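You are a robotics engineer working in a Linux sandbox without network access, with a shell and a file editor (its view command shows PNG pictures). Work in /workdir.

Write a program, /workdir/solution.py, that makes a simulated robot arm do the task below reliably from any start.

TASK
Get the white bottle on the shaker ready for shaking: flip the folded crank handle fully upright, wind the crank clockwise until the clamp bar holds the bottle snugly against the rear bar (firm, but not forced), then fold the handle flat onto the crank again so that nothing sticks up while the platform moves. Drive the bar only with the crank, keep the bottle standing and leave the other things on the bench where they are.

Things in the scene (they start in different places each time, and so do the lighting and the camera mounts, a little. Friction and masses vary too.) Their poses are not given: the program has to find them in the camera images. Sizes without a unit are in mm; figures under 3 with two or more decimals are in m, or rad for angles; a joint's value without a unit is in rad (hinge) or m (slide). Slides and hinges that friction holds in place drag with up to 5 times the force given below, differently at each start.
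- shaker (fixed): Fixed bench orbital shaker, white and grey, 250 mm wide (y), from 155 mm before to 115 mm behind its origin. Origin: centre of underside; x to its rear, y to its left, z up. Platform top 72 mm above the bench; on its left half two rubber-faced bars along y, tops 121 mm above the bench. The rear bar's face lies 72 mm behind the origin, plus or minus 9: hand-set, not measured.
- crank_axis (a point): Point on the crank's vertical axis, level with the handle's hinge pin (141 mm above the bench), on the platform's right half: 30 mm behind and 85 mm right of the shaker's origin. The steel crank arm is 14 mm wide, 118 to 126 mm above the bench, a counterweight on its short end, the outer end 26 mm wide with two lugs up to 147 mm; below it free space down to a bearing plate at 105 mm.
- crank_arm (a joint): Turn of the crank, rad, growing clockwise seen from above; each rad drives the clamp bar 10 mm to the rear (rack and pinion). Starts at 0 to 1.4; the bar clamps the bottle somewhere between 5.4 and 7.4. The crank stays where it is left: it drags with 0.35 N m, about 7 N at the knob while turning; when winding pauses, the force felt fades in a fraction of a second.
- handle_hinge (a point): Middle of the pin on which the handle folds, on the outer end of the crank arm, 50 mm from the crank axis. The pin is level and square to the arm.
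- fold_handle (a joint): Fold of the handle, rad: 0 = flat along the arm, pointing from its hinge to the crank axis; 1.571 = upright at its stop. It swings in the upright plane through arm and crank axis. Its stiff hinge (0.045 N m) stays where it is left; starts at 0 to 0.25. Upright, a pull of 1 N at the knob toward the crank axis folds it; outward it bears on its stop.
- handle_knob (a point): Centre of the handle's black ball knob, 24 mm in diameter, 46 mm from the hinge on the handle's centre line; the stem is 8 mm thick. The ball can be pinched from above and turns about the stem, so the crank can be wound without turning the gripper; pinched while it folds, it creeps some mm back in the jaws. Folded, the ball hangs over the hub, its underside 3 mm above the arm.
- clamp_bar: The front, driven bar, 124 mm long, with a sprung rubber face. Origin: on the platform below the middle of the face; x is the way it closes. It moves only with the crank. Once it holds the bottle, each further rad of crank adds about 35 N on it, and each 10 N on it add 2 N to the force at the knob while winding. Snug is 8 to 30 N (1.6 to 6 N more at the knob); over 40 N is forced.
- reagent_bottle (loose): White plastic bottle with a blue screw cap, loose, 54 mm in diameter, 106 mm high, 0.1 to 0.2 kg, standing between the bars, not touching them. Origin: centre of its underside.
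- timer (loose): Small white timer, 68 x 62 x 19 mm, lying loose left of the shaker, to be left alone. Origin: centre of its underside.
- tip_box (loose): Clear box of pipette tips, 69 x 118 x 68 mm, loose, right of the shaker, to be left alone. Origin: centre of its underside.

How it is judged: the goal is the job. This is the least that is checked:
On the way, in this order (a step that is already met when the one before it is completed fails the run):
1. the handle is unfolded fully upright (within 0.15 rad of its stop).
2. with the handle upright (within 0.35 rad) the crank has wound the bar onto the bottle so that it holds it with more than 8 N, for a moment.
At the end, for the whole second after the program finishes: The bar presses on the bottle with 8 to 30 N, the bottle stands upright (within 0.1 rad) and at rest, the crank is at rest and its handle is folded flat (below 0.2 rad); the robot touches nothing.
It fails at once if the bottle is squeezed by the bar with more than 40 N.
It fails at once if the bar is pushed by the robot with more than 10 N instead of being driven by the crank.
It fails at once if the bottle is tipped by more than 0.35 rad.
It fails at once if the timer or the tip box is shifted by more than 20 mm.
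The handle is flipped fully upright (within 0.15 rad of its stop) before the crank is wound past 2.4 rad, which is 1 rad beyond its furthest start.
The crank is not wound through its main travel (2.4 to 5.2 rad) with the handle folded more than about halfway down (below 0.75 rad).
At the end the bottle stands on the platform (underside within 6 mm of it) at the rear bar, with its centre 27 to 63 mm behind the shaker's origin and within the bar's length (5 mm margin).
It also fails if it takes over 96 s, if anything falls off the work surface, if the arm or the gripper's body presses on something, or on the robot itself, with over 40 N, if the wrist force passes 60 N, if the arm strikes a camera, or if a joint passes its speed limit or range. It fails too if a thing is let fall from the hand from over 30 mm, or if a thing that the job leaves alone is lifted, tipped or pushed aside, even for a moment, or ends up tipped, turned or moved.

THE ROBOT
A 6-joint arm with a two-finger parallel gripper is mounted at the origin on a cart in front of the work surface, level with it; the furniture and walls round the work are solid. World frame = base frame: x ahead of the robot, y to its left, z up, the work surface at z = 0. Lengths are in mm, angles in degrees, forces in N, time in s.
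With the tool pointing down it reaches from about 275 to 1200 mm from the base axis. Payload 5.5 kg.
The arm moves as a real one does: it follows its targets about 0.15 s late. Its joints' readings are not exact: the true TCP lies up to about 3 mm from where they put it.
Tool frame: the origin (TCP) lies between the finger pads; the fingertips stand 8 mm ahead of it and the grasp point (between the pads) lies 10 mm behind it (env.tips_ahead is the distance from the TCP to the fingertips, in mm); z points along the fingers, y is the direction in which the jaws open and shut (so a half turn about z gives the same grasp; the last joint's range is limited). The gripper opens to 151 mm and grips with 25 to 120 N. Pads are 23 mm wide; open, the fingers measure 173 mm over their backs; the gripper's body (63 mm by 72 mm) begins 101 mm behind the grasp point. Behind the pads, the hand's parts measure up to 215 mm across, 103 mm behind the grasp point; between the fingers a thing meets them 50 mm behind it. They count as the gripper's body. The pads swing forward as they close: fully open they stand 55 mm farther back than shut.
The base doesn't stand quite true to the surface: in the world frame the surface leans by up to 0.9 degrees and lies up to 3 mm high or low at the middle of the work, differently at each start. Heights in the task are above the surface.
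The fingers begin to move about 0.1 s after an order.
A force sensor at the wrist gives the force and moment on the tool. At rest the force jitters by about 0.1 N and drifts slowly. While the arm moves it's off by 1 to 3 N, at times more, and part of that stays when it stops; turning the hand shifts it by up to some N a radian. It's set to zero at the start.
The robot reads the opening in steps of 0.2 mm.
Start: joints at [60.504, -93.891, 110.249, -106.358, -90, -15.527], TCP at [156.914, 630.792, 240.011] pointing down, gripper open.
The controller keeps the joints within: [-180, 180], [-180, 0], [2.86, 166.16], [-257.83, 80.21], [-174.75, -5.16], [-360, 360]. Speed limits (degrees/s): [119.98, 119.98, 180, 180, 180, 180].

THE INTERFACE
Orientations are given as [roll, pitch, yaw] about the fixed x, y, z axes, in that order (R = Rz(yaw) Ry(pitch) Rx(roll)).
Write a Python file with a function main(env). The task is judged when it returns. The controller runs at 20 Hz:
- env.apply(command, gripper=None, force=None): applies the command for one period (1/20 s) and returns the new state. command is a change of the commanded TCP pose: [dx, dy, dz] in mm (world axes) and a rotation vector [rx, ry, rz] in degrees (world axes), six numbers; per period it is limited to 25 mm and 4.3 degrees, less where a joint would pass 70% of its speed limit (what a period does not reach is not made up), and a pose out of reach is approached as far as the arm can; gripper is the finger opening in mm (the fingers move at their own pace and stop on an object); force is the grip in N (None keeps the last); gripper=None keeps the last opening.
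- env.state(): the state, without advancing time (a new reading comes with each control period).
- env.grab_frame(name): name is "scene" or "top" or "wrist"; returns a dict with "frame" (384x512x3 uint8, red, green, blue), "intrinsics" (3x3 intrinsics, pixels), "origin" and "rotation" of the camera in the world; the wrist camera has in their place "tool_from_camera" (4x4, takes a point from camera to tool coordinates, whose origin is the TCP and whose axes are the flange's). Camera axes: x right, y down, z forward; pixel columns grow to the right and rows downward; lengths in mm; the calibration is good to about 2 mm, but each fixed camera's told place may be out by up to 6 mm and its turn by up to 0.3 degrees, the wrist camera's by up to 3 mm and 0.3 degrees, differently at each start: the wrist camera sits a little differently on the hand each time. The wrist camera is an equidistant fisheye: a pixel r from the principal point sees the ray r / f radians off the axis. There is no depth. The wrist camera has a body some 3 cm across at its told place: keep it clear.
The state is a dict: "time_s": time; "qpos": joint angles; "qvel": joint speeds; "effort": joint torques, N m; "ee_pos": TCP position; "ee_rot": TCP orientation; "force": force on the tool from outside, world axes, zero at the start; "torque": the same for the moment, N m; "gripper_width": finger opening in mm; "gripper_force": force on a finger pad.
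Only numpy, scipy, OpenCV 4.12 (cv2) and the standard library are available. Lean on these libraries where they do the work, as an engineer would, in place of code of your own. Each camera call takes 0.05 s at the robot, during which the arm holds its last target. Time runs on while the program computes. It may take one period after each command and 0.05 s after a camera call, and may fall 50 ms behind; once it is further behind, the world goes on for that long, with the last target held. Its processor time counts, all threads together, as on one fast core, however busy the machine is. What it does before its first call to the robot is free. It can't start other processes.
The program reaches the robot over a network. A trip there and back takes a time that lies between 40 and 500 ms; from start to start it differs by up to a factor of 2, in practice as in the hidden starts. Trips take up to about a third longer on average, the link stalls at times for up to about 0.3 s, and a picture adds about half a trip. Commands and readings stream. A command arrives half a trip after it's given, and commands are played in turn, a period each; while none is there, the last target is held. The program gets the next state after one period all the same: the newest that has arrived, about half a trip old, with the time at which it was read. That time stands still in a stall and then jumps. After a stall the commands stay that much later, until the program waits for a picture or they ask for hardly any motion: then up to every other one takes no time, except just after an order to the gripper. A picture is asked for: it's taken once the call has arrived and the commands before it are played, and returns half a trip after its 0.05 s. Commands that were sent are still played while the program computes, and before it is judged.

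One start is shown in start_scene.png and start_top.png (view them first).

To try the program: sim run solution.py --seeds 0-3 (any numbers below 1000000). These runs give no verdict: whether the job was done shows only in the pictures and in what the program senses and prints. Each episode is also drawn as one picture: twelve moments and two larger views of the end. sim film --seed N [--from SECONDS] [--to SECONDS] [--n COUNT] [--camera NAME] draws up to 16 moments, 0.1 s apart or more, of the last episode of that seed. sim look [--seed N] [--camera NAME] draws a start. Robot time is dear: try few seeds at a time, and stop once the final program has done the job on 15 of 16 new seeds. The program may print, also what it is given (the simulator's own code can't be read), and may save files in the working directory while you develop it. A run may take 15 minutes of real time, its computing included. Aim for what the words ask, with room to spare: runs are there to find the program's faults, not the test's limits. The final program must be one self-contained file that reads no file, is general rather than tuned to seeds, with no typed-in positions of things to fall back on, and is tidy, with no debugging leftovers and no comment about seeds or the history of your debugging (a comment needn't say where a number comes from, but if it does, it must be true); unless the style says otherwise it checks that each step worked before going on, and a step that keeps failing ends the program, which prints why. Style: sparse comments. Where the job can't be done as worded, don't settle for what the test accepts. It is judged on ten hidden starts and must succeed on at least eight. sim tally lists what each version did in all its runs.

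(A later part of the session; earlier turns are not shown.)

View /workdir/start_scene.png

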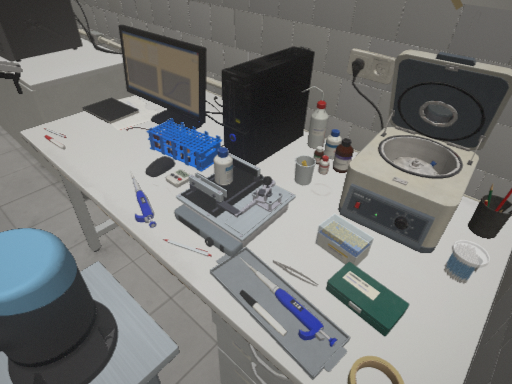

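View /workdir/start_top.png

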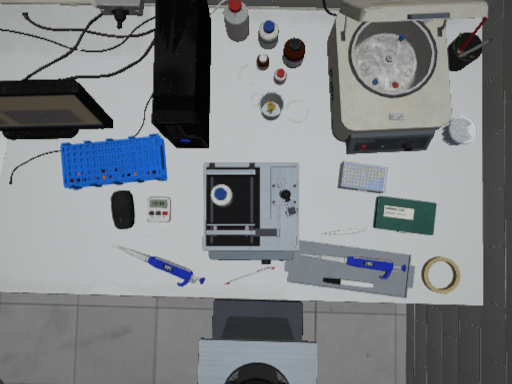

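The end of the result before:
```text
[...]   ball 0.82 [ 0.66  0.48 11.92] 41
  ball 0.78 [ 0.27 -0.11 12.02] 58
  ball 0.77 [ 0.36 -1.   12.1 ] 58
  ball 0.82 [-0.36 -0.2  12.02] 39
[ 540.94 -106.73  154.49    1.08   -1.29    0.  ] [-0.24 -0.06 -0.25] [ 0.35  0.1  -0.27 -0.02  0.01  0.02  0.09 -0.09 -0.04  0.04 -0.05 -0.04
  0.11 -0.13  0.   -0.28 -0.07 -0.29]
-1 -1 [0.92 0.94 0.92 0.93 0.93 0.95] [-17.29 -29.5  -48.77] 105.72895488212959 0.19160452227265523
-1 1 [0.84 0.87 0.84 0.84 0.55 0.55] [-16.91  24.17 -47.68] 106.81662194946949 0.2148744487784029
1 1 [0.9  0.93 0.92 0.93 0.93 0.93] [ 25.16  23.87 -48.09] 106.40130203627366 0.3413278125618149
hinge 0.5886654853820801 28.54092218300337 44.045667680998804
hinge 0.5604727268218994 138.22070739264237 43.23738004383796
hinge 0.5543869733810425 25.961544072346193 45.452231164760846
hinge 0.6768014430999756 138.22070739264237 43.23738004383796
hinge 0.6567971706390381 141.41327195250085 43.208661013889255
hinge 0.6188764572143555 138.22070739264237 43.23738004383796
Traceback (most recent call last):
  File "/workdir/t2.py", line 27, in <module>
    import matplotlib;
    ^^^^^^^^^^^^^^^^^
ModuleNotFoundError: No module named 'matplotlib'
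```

```bash
cd /workdir; sed -i '/matplotlib/d' t2.py; python3 t2.py
```

```text
  ball 0.83 [ 1.05 -0.26 12.  ] 37
  ball 0.81 [ 0.57 -0.34 12.06] 45
  ball 0.82 [ 0.66  0.48 11.92] 41
  ball 0.78 [ 0.27 -0.11 12.02] 58
  ball 0.77 [ 0.36 -1.   12.1 ] 58
  ball 0.82 [-0.36 -0.2  12.02] 39
[ 540.94 -106.73  154.49    1.08   -1.29    0.  ] [-0.24 -0.06 -0.25] [ 0.35  0.1  -0.27 -0.02  0.01  0.02  0.09 -0.09 -0.04  0.04 -0.05 -0.04
  0.11 -0.13  0.   -0.28 -0.07 -0.29]
-1 -1 [0.92 0.94 0.92 0.93 0.93 0.95] [-17.29 -29.5  -48.77] 105.72895488212959 0.19160452227265523
-1 1 [0.84 0.87 0.84 0.84 0.55 0.55] [-16.91  24.17 -47.68] 106.81662194946949 0.2148744487784029
1 1 [0.9  0.93 0.92 0.93 0.93 0.93] [ 25.16  23.87 -48.09] 106.40130203627366 0.3413278125618149
hinge 0.5886654853820801 28.54092218300337 44.045667680998804
hinge 0.5604727268218994 138.22070739264237 43.23738004383796
hinge 0.5543869733810425 25.961544072346193 45.452231164760846
hinge 0.6768014430999756 138.22070739264237 43.23738004383796
hinge 0.6567971706390381 141.41327195250085 43.208661013889255
hinge 0.6188764572143555 138.22070739264237 43.23738004383796
cam x 64 [(-68.7, 53), (-57.3, -37), (-48.4, -24), (-45.3, 69), (-41.4, -72), (72.7, 75), (84.6, -70), (94.4, 76), (102.9, -18), (104.7, 19)]
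cam x 16 [(-67.7, 70), (-56.2, -41), (-50.6, -24), (-44.6, 76), (-40.6, -79), (73.2, 61), (85.1, -63), (88.2, 72), (96.3, -15), (98.3, 14)]
cam x -65 [(-66.6, 72), (-54.9, -69), (-43.7, 74), (-39.5, -73), (74.2, 56), (85.3, -12), (100.4, -27)]
cam x -5 [(-67.0, 75), (-55.7, -45), (-51.3, -24), (-43.9, 81), (-40.1, -74), (73.6, 61), (85.0, -36), (86.8, 37), (94.5, -13), (96.4, 17)]
  ball 0.81 [-0.49 -0.21 12.08] 46
  ball 0.8 [ 0.03 -0.45 11.97] 47
  ball 0.8 [-1.17 -0.76 12.03] 48
  ball 0.78 [-0.13 -0.9  12.  ] 39
  ball 0.8 [-0.26 -0.99 12.11] 46
  ball 0.85 [-0.65 -0.54 12.4 ] 51
[582.71 -21.68 150.93   0.85   1.71  -0.  ] [-0.09 -0.09 -0.27] [ 0.03  0.15 -0.06 -0.09  0.06  0.    0.01 -0.03  0.25 -0.04 -0.24  0.04
  0.09  0.17 -0.   -0.11 -0.11 -0.32]
-1 -1 [0.92 0.8  0.91 0.46 0.5  0.86] [-17.38 -24.08 -47.25] 103.68035906202134 0.43982139862035297
-1 1 [0.92 0.92 0.91 0.88 0.89 0.91] [-16.72  29.74 -46.6 ] 104.33011693917241 0.3535396798501438
1 -1 [0.93 0.95 0.91 0.91 0.93 0.92] [ 24.52 -24.54 -47.58] 103.34820015350493 0.32399964889361854
1 1 [0.76 0.81 0.78 0.79 0.84 0.81] [ 25.03  29.84 -47.01] 103.9194247115524 0.8236584057496543
hinge 0.5456948280334473 34.707725165008824 43.607181590126295
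hinge 0.5462659597396851 212.1964396826503 43.17570289575062
hinge 0.5853911638259888 245.3736461567014 47.97639684959163
hinge 0.5520805716514587 106.11702825336026 47.12382307049253
hinge 0.6468708515167236 209.61884960128168 43.645523232215986
hinge 0.6487369537353516 212.1964396826503 43.17570289575062
cam x 64 [(-78.6, -56), (-72.5, 46), (-61.5, -28), (-52.8, -21), (-50.0, 65), (-45.9, -60), (79.9, 47), (91.3, -60), (99.7, 60), (109.5, 12)]
cam x 19 [(-72.2, 56), (-61.0, -38), (-55.4, -16), (-49.3, 65), (-45.5, -56), (79.9, 45), (91.3, -53), (93.7, 52), (103.2, 21)]
cam x -64 [(-71.7, 57), (-60.3, -57), (-49.3, 57), (-45.0, -64), (80.3, 44), (83.8, -12), (100.0, -14)]
cam x -4 [(-71.4, 54), (-60.2, -38), (-56.0, -16), (-48.6, 66), (-44.9, -66), (80.7, 53), (101.3, 21)]
```

```bash
cd /workdir; cat > solution.py <<'E'
"""Clamp the bottle on the shaker: raise the crank handle, wind the bar on, fold the handle."""
import cv2
import numpy as np
from scipy.ndimage import gaussian_filter1d
from scipy.optimize import least_squares
from scipy.signal import find_peaks
from scipy.spatial.transform import Rotation as Rot

# Lengths in mm, angles in rad, forces in N. Headings grow anticlockwise seen from above.
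RATE = 20
UP = np.array([0.0, 0.0, 1.0])
UPRIGHT = np.pi / 2

PLATFORM_Z, BAR_Z, PIN_Z, SCREW_Z = 72, 121, 141, 105
AXIS_XY = (30, -85)
SCREWS_XY = [(x, y) for x in (-21, 21) for y in (-27, 27)]
ARM, STEM, BALL = 50, 46, 12
BOTTLE = 54
RUBBER = 3
FREE_GAP = 11.5
MM_PER_RAD, N_PER_MM = 10, 3.5
SNUG = 18

JAWS_OPEN, GRIP, PINCH_DEPTH = 50, 40, 6


class Failure(Exception):
    pass


def unit(heading):
    return np.array([np.cos(heading), np.sin(heading), 0.0])


def nearest(angle, reference):
    return reference + (angle - reference + np.pi) % (2 * np.pi) - np.pi


def ramp(duration):
    """Smooth progress from 0 to 1, one value per control period."""
    n = max(int(np.ceil(duration * RATE)), 3)
    return (1 - np.cos(np.pi * np.arange(1, n + 1) / n)) / 2


class View:
    """A wrist picture with the pose it was taken from."""

    def __init__(self, shot, state, mount):
        self.grey = cv2.cvtColor(shot["frame"], cv2.COLOR_RGB2GRAY).astype(np.float32)
        self.K = shot["intrinsics"]
        self.told = shot["tool_from_camera"]
        self.tool_rot = Rot.from_euler("xyz", state["ee_rot"], degrees=True).as_matrix()
        self.tool_pos = np.array(state["ee_pos"])
        self.correct(mount)

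    def correct(self, mount):
        """Apply a shift and a turn (tool axes) to the camera's told place."""
        self.R = self.tool_rot @ Rot.from_rotvec(mount[3:]).as_matrix() @ self.told[:3, :3]
        self.origin = self.tool_pos + self.tool_rot @ (self.told[:3, 3] + mount[:3])

    def project(self, points):
        c = (points - self.origin) @ self.R
        r = np.hypot(c[..., 0], c[..., 1]) + 1e-9
        scale = np.arctan2(r, c[..., 2]) / r
        return c[..., :2] * scale[..., None] * np.diag(self.K)[:2] + self.K[:2, 2]

    def sample(self, centre, eu, ev, u, v):
        points = centre + u[..., None] * eu + v[..., None] * ev
        return cv2.remap(self.grey, self.project(points).astype(np.float32), None, cv2.INTER_CUBIC)


class Robot:
    """Streams targets for a tool that points straight down."""

    def __init__(self, env):
        self.env = env
        self.state = env.state()
        self.pos = np.array(self.state["ee_pos"])
        self.yaw = np.radians(self.state["ee_rot"][2])
        self.mount = np.zeros(6)
        self.tare = np.zeros(3)

    @property
    def force(self):
        return self.state["force"] - self.tare

    def step(self, pos, yaw=None, **gripper):
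        yaw = self.yaw if yaw is None else yaw
        self.state = self.env.apply([*(pos - self.pos), 0, 0, np.degrees(yaw - self.yaw)], **gripper)
        self.pos, self.yaw = np.array(pos), yaw

    def move(self, pos, yaw=None, speed=300, **gripper):
        start, yaw0 = self.pos, self.yaw
        turn = 0 if yaw is None else yaw - yaw0
        distance = np.linalg.norm(pos - start)
        for s in ramp(max(1.57 * distance / speed, np.sqrt(distance / 150), 1.15 * abs(turn))):
            self.step(start + s * (pos - start), yaw0 + s * turn, **gripper)

    def hold(self, duration, **gripper):
        for _ in range(round(duration * RATE)):
            self.step(self.pos, **gripper)

    def look(self):
        self.hold(0.4)
        shot = self.env.grab_frame("wrist")
        self.state = self.env.state()
        return View(shot, self.state, self.mount)


class Crank:
    """Where the crank stands and how it is set; `axis` is level with the hinge pin."""

    def __init__(self, axis, yaw):
        self.axis, self.yaw = axis, yaw
        self.heading, self.fold = yaw + np.pi, 0.0

    def point(self, x, y, height):
        """The point x behind and y left of the crank axis, at a height above the bench."""
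        return self.axis + x * unit(self.yaw) + y * unit(self.yaw + np.pi / 2) + (height - PIN_Z) * UP

    def knob(self, heading, fold):
        return self.axis + (ARM - STEM * np.cos(fold)) * unit(heading) + STEM * np.sin(fold) * UP

    def set_fold(self, ball):
        offset = ball - self.axis
        self.fold = np.arctan2(offset[2], ARM - offset @ unit(self.heading))


def find_shaker(shot):
    """Rough crank pose from the top camera, by matching the platform's light and dark pattern."""
    step = 2.5
    x, y = np.mgrid[-125:125:step, -135:135:step]
    pattern = np.ones(x.shape, np.float32)
    pattern[(abs(x) < 102) & (y > -22) & (y < 118)] = 0
    pattern[(y > -10) & (y < 114) & ((abs(x - 82) < 7) | (abs(x + 62) < 14))] = 0.5
    pattern[np.hypot(x - AXIS_XY[0], y - AXIS_XY[1]) < BALL] = 0
    hub = np.unravel_index(np.hypot(x - AXIS_XY[0], y - AXIS_XY[1]).argmin(), x.shape)

    grey = cv2.cvtColor(shot["frame"], cv2.COLOR_RGB2GRAY).astype(np.float32)
    to_pixel = shot["intrinsics"] @ Rot.from_euler("xyz", shot["rotation"], degrees=True).as_matrix().T
    below = np.array([*shot["origin"][:2], PLATFORM_Z])
    size = 400
    best = (-1, None, None)
    for yaw in np.radians(np.arange(-44, 45, 2)):
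        edges = step * np.array([unit(yaw + np.pi / 2), unit(yaw)])
        corner = below - size / 2 * edges.sum(axis=0)
        warp = to_pixel @ np.column_stack([*edges, corner - shot["origin"]])
        plan = cv2.warpPerspective(grey, warp, (size, size), flags=cv2.INTER_LINEAR | cv2.WARP_INVERSE_MAP)
        _, score, _, place = cv2.minMaxLoc(cv2.matchTemplate(plan, pattern, cv2.TM_CCOEFF_NORMED))
        if score > best[0]:
            best = (score, corner + np.add(place, hub[::-1]) @ edges, yaw)
    if best[0] < 0.6:
        raise Failure("the shaker is not in the top camera's picture")
    return Crank(best[1] + (PIN_Z - PLATFORM_Z) * UP, best[2])


def dark_spot(view, guess, radius, reach, eu=unit(0), ev=unit(np.pi / 2)):
    """Best match of a dark disc near a guess, in the plane of eu and ev, and its score."""
    step = radius / 12
    n = int(reach / step)
    patch = view.sample(guess, eu, ev, *step * np.mgrid[-17 - n:18 + n, -17 - n:18 + n])
    disc = np.clip((np.hypot(*np.mgrid[-17:18, -17:18]) - 12) / 3 + 0.5, 0, 1).astype(np.float32)
    _, score, _, (j, i) = cv2.minMaxLoc(cv2.matchTemplate(patch, disc, cv2.TM_CCOEFF_NORMED))
    return guess + step * ((i - n) * eu + (j - n) * ev), score


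def see_ball(view, guess, reach=18):
    """Pixel of the knob's centre, from a circle fitted to its rim."""
    ray = (guess - view.origin) / np.linalg.norm(guess - view.origin)
    eu = np.cross(ray, unit(0))
    eu /= np.linalg.norm(eu)
    ev = np.cross(ray, eu)
    centre, score = dark_spot(view, guess, BALL, reach, eu, ev)
    spokes = np.array([unit(a)[:2] for a in np.radians(np.arange(0, 360, 5))])
    radii = np.arange(BALL - 4, BALL + 4, 0.1)
    profiles = view.sample(centre, eu, ev, *spokes.T[..., None] * radii)
    slope = gaussian_filter1d(profiles, 4, axis=1, order=1)
    strong = slope.max(axis=1) > 0.4 * np.percentile(slope.max(axis=1), 75)
    rim = (spokes * radii[slope.argmax(axis=1), None])[strong]
    fit = least_squares(lambda q: np.linalg.norm(rim - q[:2], axis=1) - q[2], [0, 0, BALL],
                        loss="cauchy", f_scale=0.25)
    if score < 0.55 or abs(fit.x[2] - BALL) > 1.5 or np.sum(abs(fit.fun) < 0.6) < 22:
        raise Failure("the knob is not where it should be in the wrist picture")
    return view.project(centre + fit.x[0] * eu + fit.x[1] * ev)


def locate_ball(views, guess):
    pixels = [see_ball(view, guess) for view in views]
    return least_squares(lambda p: np.ravel([v.project(p) - px for v, px in zip(views, pixels)]), guess).x


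def fit_crank(robot, crank, views):
    """Fit the crank axis, the folded knob and the camera's mount to the bearing screws and the knob."""
    ball = locate_ball(views, crank.axis + 5 * UP)
    knobs = [see_ball(view, ball, 6) for view in views]
    rough = Crank(np.array([*ball[:2], ball[2] - 5]), crank.yaw)
    screws = []
    for view in views:
        for xy in SCREWS_XY:
            spot, score = dark_spot(view, rough.point(*xy, SCREW_Z), 3.2, 10)
            if score > 0.8:
                screws.append((view, xy, view.project(spot)))

    def residuals(q):
        trial = Crank(q[:3], q[3])
        for view in views:
            view.correct(q[7:])
        errors = [view.project(trial.point(*xy, SCREW_Z)) - px for view, xy, px in screws]
        errors += [view.project(q[4:7]) - px for view, px in zip(views, knobs)]
        return np.r_[np.ravel(errors) / 0.3, q[7:10] / 3, q[10:] / 0.005]

    fit = least_squares(residuals, np.r_[rough.axis, rough.yaw, ball, np.zeros(6)], loss="soft_l1", x_scale="jac")
    errors = np.linalg.norm(residuals(fit.x)[:2 * len(screws)].reshape(-1, 2), axis=1)
    if len({xy for (_, xy, _), e in zip(screws, errors) if e < 3}) < 2:
        raise Failure("the crank's bearing plate was not recognised")
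    crank.axis, crank.yaw, robot.mount = fit.x[:3], fit.x[3], fit.x[7:]
    return fit.x[4:7]


def arm_heading(crank, views, ball):
    """Heading from the crank axis to the hinge: the knob's black collar points at the dark hinge block."""
    headings = crank.yaw + np.radians(np.arange(0, 360, 2))
    u, v = np.array([np.cos(headings), np.sin(headings)])[..., None] * np.arange(14, 17)
    ring = sum(view.sample(ball, unit(0), unit(np.pi / 2), u, v).mean(axis=1) for view in views)
    rough = headings[gaussian_filter1d(ring, 5, mode="wrap").argmin()]
    blocks = [dark_spot(view, crank.axis + ARM * unit(rough) + 4 * UP, 8, 8) for view in views]
    if max(score for _, score in blocks) < 0.4:
        raise Failure("the handle's hinge was not recognised")
    offset = np.mean([spot for spot, _ in blocks], axis=0) - crank.axis
    return nearest(np.arctan2(offset[1], offset[0]), rough)


def bar_edges(crank, view):
    """Along the shaker's x: the front bar's front and back, its face plate's back, the rear bar's front."""
    x = np.arange(-115, 70, 0.1)
    u, v = np.meshgrid(x, np.arange(104, 120), indexing="ij")
    strip = view.sample(crank.point(0, 0, BAR_Z), unit(crank.yaw), unit(crank.yaw + np.pi / 2), u, v)
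    slope = 10 * gaussian_filter1d(np.median(strip, axis=1), 4, order=1)
    k,_=find_peaks(abs(slope),height=12); print('cam x',round((view.origin-crank.axis)@unit(crank.yaw)),[(round(float(x[j]),1),int(slope[j])) for j in k])
    level = 0.45 * slope.max()
    rises, falls = (x[find_peaks(sign * slope, height=level)[0]] for sign in (1, -1))
    rear = rises[rises > 30][0]
    plate = falls[falls < rear - BOTTLE][-1]
    return plate, rear


def survey(robot, crank):
    """Measure the crank from two sides; returns how far the bar must travel to touch the bottle."""
    side = crank.yaw + np.pi / 2
    robot.move(robot.pos + 60 * UP, gripper=JAWS_OPEN)
    robot.move(crank.point(45, 0, 260), side, speed=420)
    views = [robot.look()]
    robot.move(crank.point(-65, 0, 225))
    views.append(robot.look())
    ball = fit_crank(robot, crank, views)
    crank.heading = arm_heading(crank, views, ball)
    for back, height in ((100, 225), (10, 200)):
        robot.move(crank.point(0, 0, height) - back * unit(crank.heading), crank.heading)
        views.append(robot.look())
    ball = fit_crank(robot, crank, views)
    print('h',np.degrees(crank.heading))
    crank.heading = arm_heading(crank, views[2:], ball)
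    crank.set_fold(ball)
    print('survey',crank.axis,np.degrees([crank.yaw,crank.heading]),crank.fold,robot.mount,ball-crank.knob(crank.heading,crank.fold))
    e=[bar_edges(crank,v) for v in views[:2]]
    plate,rear=np.mean(e,axis=0)
    return ball, rear-plate-2*RUBBER-BOTTLE


def pinch(robot, ball, yaw):
    robot.move(np.array([*ball[:2], max(robot.pos[2], ball[2] + 25)]), yaw)
    robot.move(ball - PINCH_DEPTH * UP, speed=80)
    robot.hold(0.6)
    robot.tare = robot.state["force"]
    robot.hold(1.5, gripper=0, force=GRIP)
    print('pinch',robot.state['time_s'],robot.force,robot.state['gripper_width'])


def release(robot):
    robot.hold(0.8, gripper=JAWS_OPEN)
    robot.move(robot.pos + 45 * UP)


def follow(robot, crank, heading, fold, duration, yaw=None):
    offset = robot.pos - crank.knob(crank.heading, crank.fold)
    h0, f0, y0 = crank.heading, crank.fold, robot.yaw
    yaw = y0 if yaw is None else yaw
    for s in ramp(duration):
        crank.heading, crank.fold = h0 + s * (heading - h0), f0 + s * (fold - f0)
        robot.step(crank.knob(crank.heading, crank.fold) + offset, y0 + s * (yaw - y0))
        if np.linalg.norm(robot.force) > 40:
            robot.hold(1, gripper=JAWS_OPEN)
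            raise Failure("force")


def inspect(robot, crank):
    guess = crank.knob(crank.heading, crank.fold)
    views = []
    for back in (90, 0):
        robot.move(np.array([*guess[:2], robot.pos[2]]) - back * unit(crank.heading), nearest(crank.heading, robot.yaw))
        views.append(robot.look())
    ball = locate_ball(views, guess)
    o = ball - crank.axis
    print('inspect',robot.state['time_s'],'r',o@unit(crank.heading),'t',o@unit(crank.heading+np.pi/2),'z',o[2])
    if crank.fold > 1:
        crank.heading = nearest(np.arctan2(o[1], o[0]), crank.heading)
    crank.set_fold(ball)
    print('fold',crank.fold)
    return ball


def main(env):
    robot = Robot(env)
    try:
        crank = find_shaker(env.grab_frame("top"))
        ball, travel = survey(robot, crank)
        print('travel',travel)
        pinch(robot, ball, crank.heading)
        follow(robot, crank, crank.heading, UPRIGHT, 4)
        robot.hold(.5)
        release(robot)
        ball = inspect(robot, crank)
        pinch(robot, ball, crank.heading)
        follow(robot, crank, crank.heading, 1.52, .5)
        follow(robot, crank, crank.heading - (travel-4)/10, 1.52, 10, crank.yaw+np.pi/2)
        bar_edges(crank, robot.look())
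        follow(robot, crank, crank.heading - .8, 1.52, 4)
        bar_edges(crank, robot.look())
        robot.hold(1)
        release(robot)
        crank.heading = nearest(crank.heading, crank.yaw+np.pi)
        ball = inspect(robot, crank)
        pinch(robot, ball, crank.heading)
        follow(robot, crank, crank.heading, 0.05, 4)
        robot.hold(.5)
        release(robot)
        robot.move(robot.pos + 30 * UP)
        ball = inspect(robot, crank)
        robot.move(crank.point(-35, 0, 225),crank.yaw+np.pi/2)
        bar_edges(crank, robot.look())
    except Failure as why:
        print("Stopped:", why)
E
cat > wrap.py <<'E'

import pickle as _pk, time as _tm
_main = main
class _Env:
    def __init__(s,e): s.e=e; s.log=[]; s.pics=[]; s.tips_ahead=e.tips_ahead; s.p=np.array(e.state()['ee_pos'])
    def state(s): return s.e.state()
    def apply(s,c,**k):
        st=s.e.apply(c,**k); s.p=s.p+np.array(c[:3]); s.log.append((s.p,st,k)); return st
    def grab_frame(s,n):
        f=s.e.grab_frame(n); s.pics.append((f,s.e.state())); return f
_cr=[]
_fs=find_shaker
def find_shaker(x):
    c=_fs(x); _cr.append(c); return c
def main(env):
    np.set_printoptions(precision=3,suppress=True,linewidth=200)
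    e=_Env(env)
    try: _main(e)
    finally:
        fn='d/r_%d.pkl'%int(_tm.time()*1000); print(fn)
        _pk.dump((e.log,e.pics,vars(_cr[0]) if _cr else None),open(fn,'wb'))
E
cat > plot.py <<'E'
import pickle,sys,cv2,numpy as np
def plot(fn):
    log,pics,c=pickle.load(open(fn,'rb'))
    t=np.array([s['time_s'] for _,s,_ in log]);P=np.array([s['ee_pos'] for _,s,_ in log])-c['axis'];F=np.array([s['force'] for _,s,_ in log]);w=np.array([s['gripper_width'] for _,s,_ in log])
    a=np.arctan2(P[:,1],P[:,0]);r=np.hypot(P[:,0],P[:,1])
    Fr=F[:,0]*np.cos(a)+F[:,1]*np.sin(a);Ft=-F[:,0]*np.sin(a)+F[:,1]*np.cos(a)
    W,H=1600,400;im=np.full((H,W,3),255,np.uint8);t0=8
    X=lambda t:(t-t0)/(log[-1][1]['time_s']-t0)*W;Y=lambda f:H/2-f*7
    for f in range(-25,30,5): cv2.line(im,(0,int(Y(f))),(W,int(Y(f))),(220,)*3 if f else (0,0,0));cv2.putText(im,str(f),(0,int(Y(f))),0,.4,(0,0,0))
    for s in range(10,96,5): cv2.line(im,(int(X(s)),0),(int(X(s)),H),(220,)*3);cv2.putText(im,str(s),(int(X(s)),H-3),0,.4,(0,0,0))
    for y,col in((Fr,(0,0,255)),(Ft,(0,160,0)),(F[:,2],(255,0,0)),(w-45,(0,0,0)),(r/2-28,(200,0,200))):
        cv2.polylines(im,[np.c_[X(t),Y(y)].astype(np.int32)],False,col,1,cv2.LINE_AA)
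    return im
cv2.imwrite('d/m.png',np.vstack([plot(f) for f in sys.argv[1:]]))
E
cat > run.sh <<'E'
cat solution.py wrap.py > dev.py; sim run dev.py --seeds $1 | tee d/out.txt; python3 plot.py $(grep -o 'd/r_.*pkl' d/out.txt | head -4)
E
sh run.sh 0
```

View /workdir/d/m.png

```text
seed 0: ran (61.59 s, 0.33 s of it while the program computed)
  peaks (forces smoothed over 0.04 s; joint_speed as a share of its limit): {'wrist_N': 26.45, 'joint_speed': 0.45}
  printed:
    h 123.90335194407582
    survey [ 543.753 -110.637  140.549] [-16.752 122.649] 0.2600754891052836 [ 0.649 -0.692  0.    -0.002  0.001 -0.005] [ 0.181 -0.924  0.233]
    cam x 36 [(-113.9, -55), (-94.3, 56), (-83.0, -39), (-74.8, -22), (-71.0, 62), (-67.0, -63), (46.8, 51), (58.7, -69), (68.2, 64)]
    cam x -74 [(-93.4, 72), (-81.3, -58), (-69.9, 76), (-66.1, -75), (47.8, 55)]
    travel 53.84999999999353
    pinch 12.7583 [-2.159 -0.698  2.949] 20.381
    inspect 21.2667 r 44.24305062041703 t 0.5772146233963195 z 48.870892516454916
    fold 1.4536135632463012
    pinch 24.4167 [-4.369 -0.01   7.122] 20.61
    cam x -53 [(-43.6, 55), (-31.8, -67), (-23.0, 29), (-20.4, 60), (-16.7, -79), (47.9, 56), (64.2, 12)]
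    cam x -60 [(-37.2, 30), (-34.8, 45), (-23.3, -74), (-20.3, 31), (-16.6, 61), (-12.8, -83), (47.9, 58)]
    inspect 45.8583 r 47.98092308813959 t 1.5569774941862826 z 49.6169924959984
    fold 1.5306336848707502
    pinch 49.0167 [-3.241  0.047  6.377] 20.61
    inspect 58.0083 r 4.4194387530755534 t 0.21645891039003673 z 7.3701109768070125
    fold 0.1603067051304098
    cam x -49 [(-35.3, 50), (-23.5, -69), (-19.2, 26), (-16.9, 61), (-13.0, -82), (47.6, 57), (67.2, 12)]
    d/r_1799225790594.pkl
seed 0 drawn, picture: /workdir/pics/film_4_0.png
1 run
```

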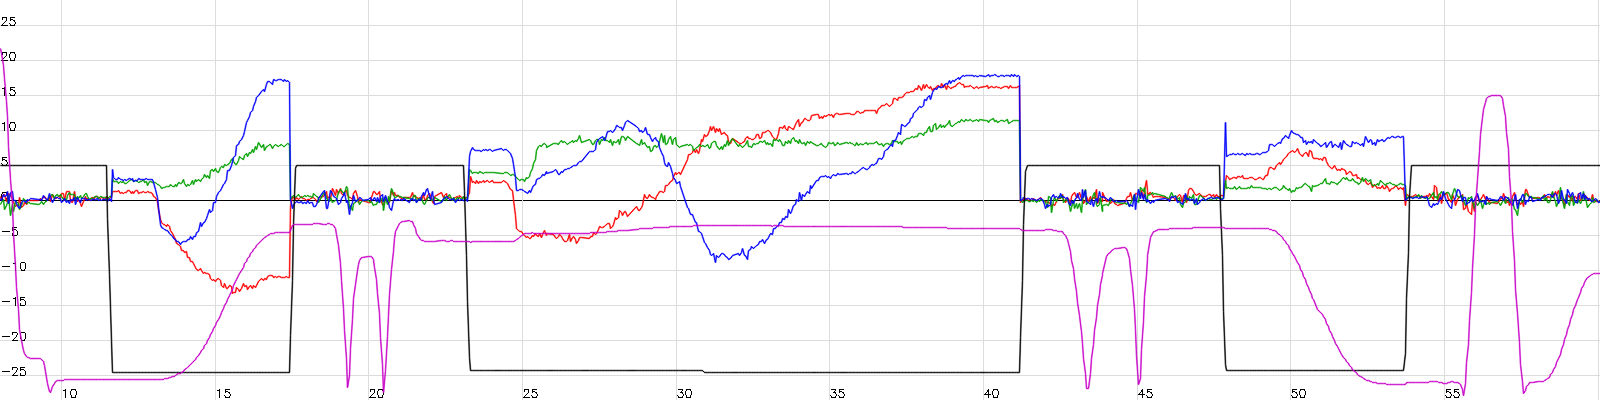

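View /workdir/pics/film_4_0.png

```bash
cd /workdir; cat > pics.py <<'E'
import pickle,sys,cv2,numpy as np
log,pics,c=pickle.load(open(sys.argv[1],'rb'))
ims=[cv2.resize(f['frame'][:300,80:400,::-1],None,fx=1.25,fy=1.25,interpolation=cv2.INTER_CUBIC) for f,_ in pics[1:]]
while len(ims)%5: ims.append(ims[0]*0)
cv2.imwrite('d/z.png',np.vstack([np.hstack(ims[i:i+5]) for i in range(0,len(ims),5)]))
E
python3 pics.py d/r_1799225790594.pkl; python3 -c "
import pickle,numpy as np
np.set_printoptions(precision=2,suppress=True,linewidth=200)
log,pics,c=pickle.load(open('d/r_1799225790594.pkl','rb'))
for p,s,k in log[::5]:
    if 11<s['time_s']<18 or 39<s['time_s']<42: print(round(s['time_s'],2),p-c['axis'],s['ee_pos']-p,s['force'],s['torque'],s['gripper_width'],round(s['gripper_force']))
"
```

View /workdir/d/z.png

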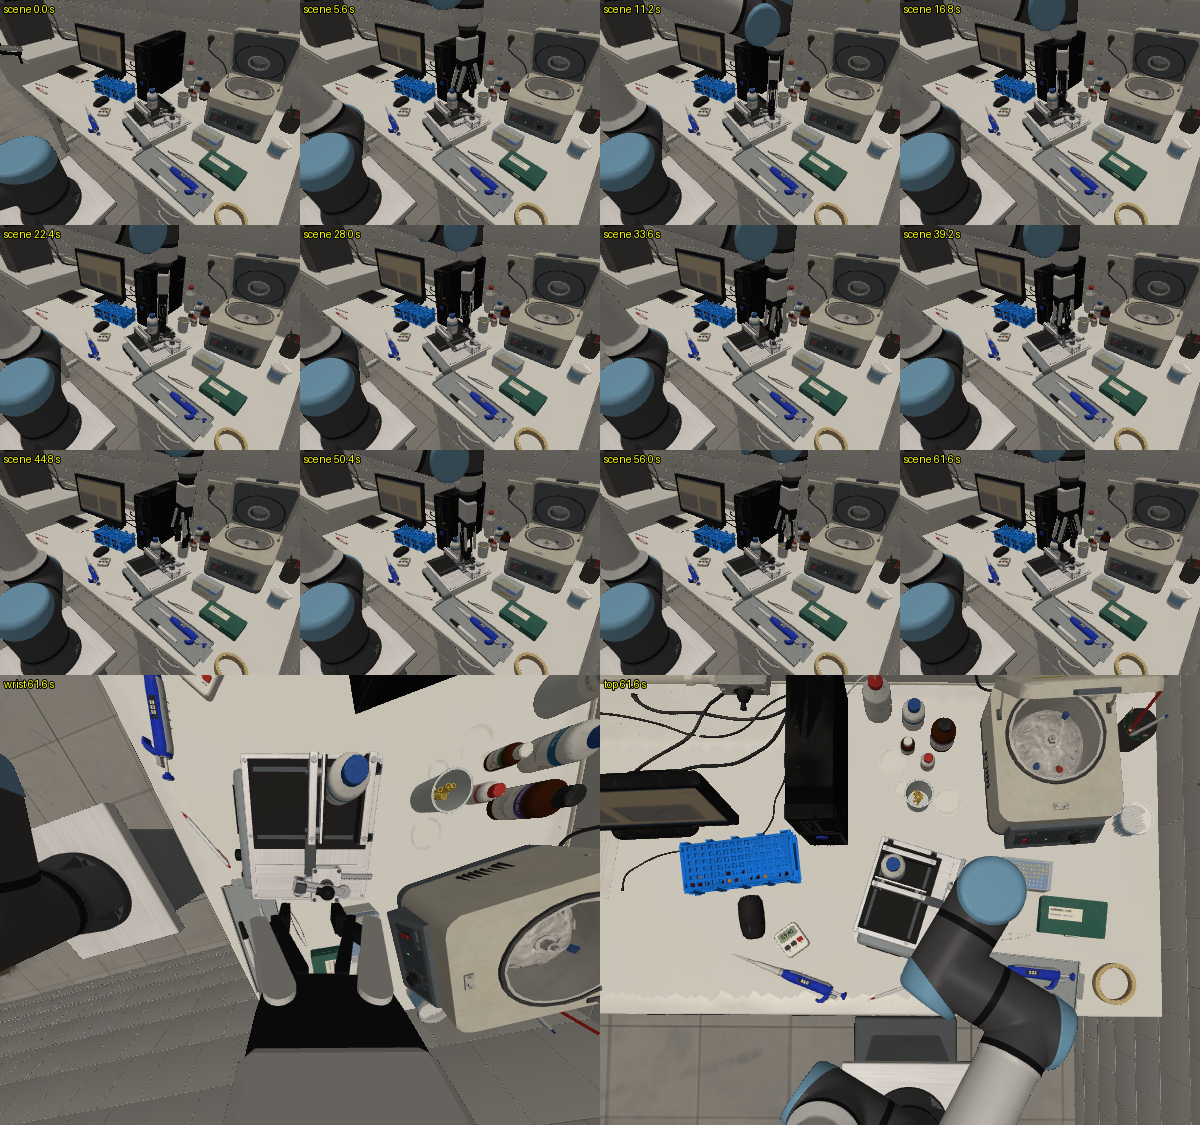

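```text
11.21 [-2.81  3.75  6.06] [-0.    0.01  0.01] [-0.45  0.15 -0.04] [-0.02  0.   -0.01] 49.922000000000004 0
11.45 [-2.81  3.75  6.06] [-0.    0.01  0.  ] [-0.64  0.2   0.05] [-0.02 -0.02  0.02] 49.922000000000004 0
11.71 [-2.81  3.75  6.06] [-0.03 -0.13  0.12] [-2.89 -0.68  3.26] [-0.32  0.92  0.02] 20.381 42
11.96 [-2.81  3.75  6.06] [-0.03 -0.14  0.13] [-2.65 -0.74  2.91] [-0.33  0.91  0.02] 20.381 42
12.21 [-2.81  3.75  6.06] [-0.03 -0.14  0.12] [-3.05 -0.72  3.12] [-0.32  0.91  0.  ] 20.381 42
12.46 [-2.81  3.75  6.06] [-0.03 -0.14  0.12] [-2.9  -0.64  2.77] [-0.33  0.9  -0.  ] 20.381 42
12.71 [-2.81  3.75  6.06] [-0.03 -0.14  0.13] [-2.64 -0.64  2.97] [-0.31  0.91 -0.  ] 20.381 42
12.96 [-2.86  3.83  6.42] [ 0.02 -0.23 -0.22] [-2.53 -0.75  2.92] [-0.34  0.88  0.02] 20.381 42
13.22 [-3.09  4.18  7.85] [ 0.11 -0.49 -1.31] [ 0.21 -3.38 -3.48] [-1.31 -0.28  0.01] 20.381 41
13.46 [-3.54  4.88 10.29] [ 0.32 -0.88 -2.35] [ 0.65 -3.93 -4.29] [-1.69 -0.55 -0.  ] 20.381 41
13.71 [-4.28  6.04 13.58] [ 0.66 -1.42 -3.09] [ 1.74 -5.83 -5.62] [-2.28 -1.   -0.  ] 20.381 41
13.96 [-5.38  7.76 17.5 ] [ 1.09 -2.12 -3.59] [ 2.01 -7.51 -5.88] [-3.05 -1.46 -0.01] 20.381 41
14.21 [-6.9  10.13 21.74] [ 1.58 -2.85 -3.78] [ 3.36 -8.46 -5.19] [-3.44 -1.49  0.03] 20.381 41
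14.46 [-8.85 13.17 26.  ] [ 2.1  -3.61 -3.63] [ 3.48 -9.94 -4.5 ] [-3.91 -1.61  0.02] 20.381 41
14.71 [-11.17  16.79  29.97] [ 2.59 -4.33 -3.18] [  3.3  -10.55  -2.61] [-4.25 -1.53  0.01] 20.381 41
14.96 [-13.76  20.84  33.38] [ 3.   -4.9  -2.46] [  2.98 -11.66  -0.41] [-4.69 -1.53  0.03] 20.381 41
15.21 [-16.48  25.08  36.07] [ 3.28 -5.25 -1.57] [  2.81 -12.84   1.71] [-5.03 -1.41  0.04] 20.381 41
15.47 [-19.15  29.25  38.  ] [ 3.31 -5.21 -0.55] [  2.42 -13.08   4.25] [-5.21 -1.2   0.03] 20.381 42
15.71 [-21.61  33.08  39.22] [ 3.36 -5.19  0.27] [  2.58 -13.31   7.73] [-5.45 -1.03  0.04] 20.381 42
15.97 [-23.7   36.34  39.87] [ 3.09 -4.67  1.05] [  1.37 -13.78   9.83] [-5.63 -0.76  0.01] 20.381 42
16.21 [-25.3   38.85  40.15] [ 2.87 -4.19  1.59] [  0.75 -14.52  12.75] [-5.69 -0.53  0.02] 20.381 43
16.4 [-26.34  40.47  40.23] [ 2.73 -3.91  1.86] [ -0.49 -14.25  14.98] [-5.6  -0.27  0.01] 20.381 43
16.71 [-26.78  41.16  40.23] [ 1.94 -2.61  2.1 ] [ -0.49 -13.31  16.89] [-5.52  0.02  0.01] 20.381 43
16.96 [-26.79  41.18  40.23] [ 1.59 -2.    2.16] [ -0.7  -13.49  17.04] [-5.44  0.02  0.  ] 20.381 44
17.21 [-26.79  41.18  40.23] [ 1.56 -1.97  2.16] [ -0.41 -13.49  16.96] [-5.46  0.03 -0.  ] 20.381 44
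17.46 [-26.79  41.18  40.23] [ 1.13 -1.48  1.68] [ 0.44 -0.82  0.06] [-0.26 -0.15  0.  ] 25.648 0
17.71 [-26.79  41.18  40.23] [-0.    0.01  0.01] [-0.72 -0.36 -0.36] [-0.03 -0.02 -0.  ] 49.922000000000004 0
17.96 [-26.79  41.18  40.23] [-0.  0.  0.] [-0.43 -0.3  -0.49] [-0.   -0.01 -0.01] 49.922000000000004 0
39.13 [-42.19  21.47  43.13] [-1.43 -1.53  0.23] [-19.54  -3.1   17.23] [-1.26  8.42  0.01] 20.381 44
39.38 [-41.88  22.06  43.13] [-1.19 -1.01  0.23] [-19.37  -3.09  17.64] [-1.15  8.45 -0.  ] 20.381 44
39.63 [-41.86  22.11  43.13] [-0.98 -0.6   0.23] [-19.42  -2.86  17.81] [-1.09  8.45  0.  ] 20.381 44
39.88 [-41.86  22.11  43.13] [-0.96 -0.55  0.24] [-19.61  -3.06  17.82] [-1.09  8.47  0.01] 20.381 44
40.27 [-41.86  22.11  43.13] [-0.96 -0.55  0.23] [-19.69  -2.93  17.78] [-1.09  8.47 -0.01] 20.381 44
40.52 [-41.86  22.11  43.13] [-0.96 -0.55  0.23] [-19.44  -2.81  17.63] [-1.08  8.45 -0.  ] 20.381 44
40.77 [-41.86  22.11  43.13] [-0.96 -0.55  0.23] [-19.65  -3.01  17.82] [-1.07  8.47  0.01] 20.381 44
41.02 [-41.86  22.11  43.13] [-0.96 -0.55  0.23] [-19.42  -2.91  17.96] [-1.08  8.45 -0.01] 20.381 44
41.27 [-41.86  22.11  43.13] [-0.09 -0.08  0.1 ] [0.28 0.25 0.12] [ 0.01 -0.05  0.  ] 33.434 0
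41.52 [-41.86  22.11  43.13] [-0.    0.01  0.  ] [0.03 0.3  0.1 ] [-0.01 -0.01  0.  ] 49.922000000000004 0
41.77 [-41.86  22.11  43.13] [-0.01  0.01  0.  ] [-0.05  0.16  0.07] [-0.02 -0.01  0.  ] 49.922000000000004 0
```

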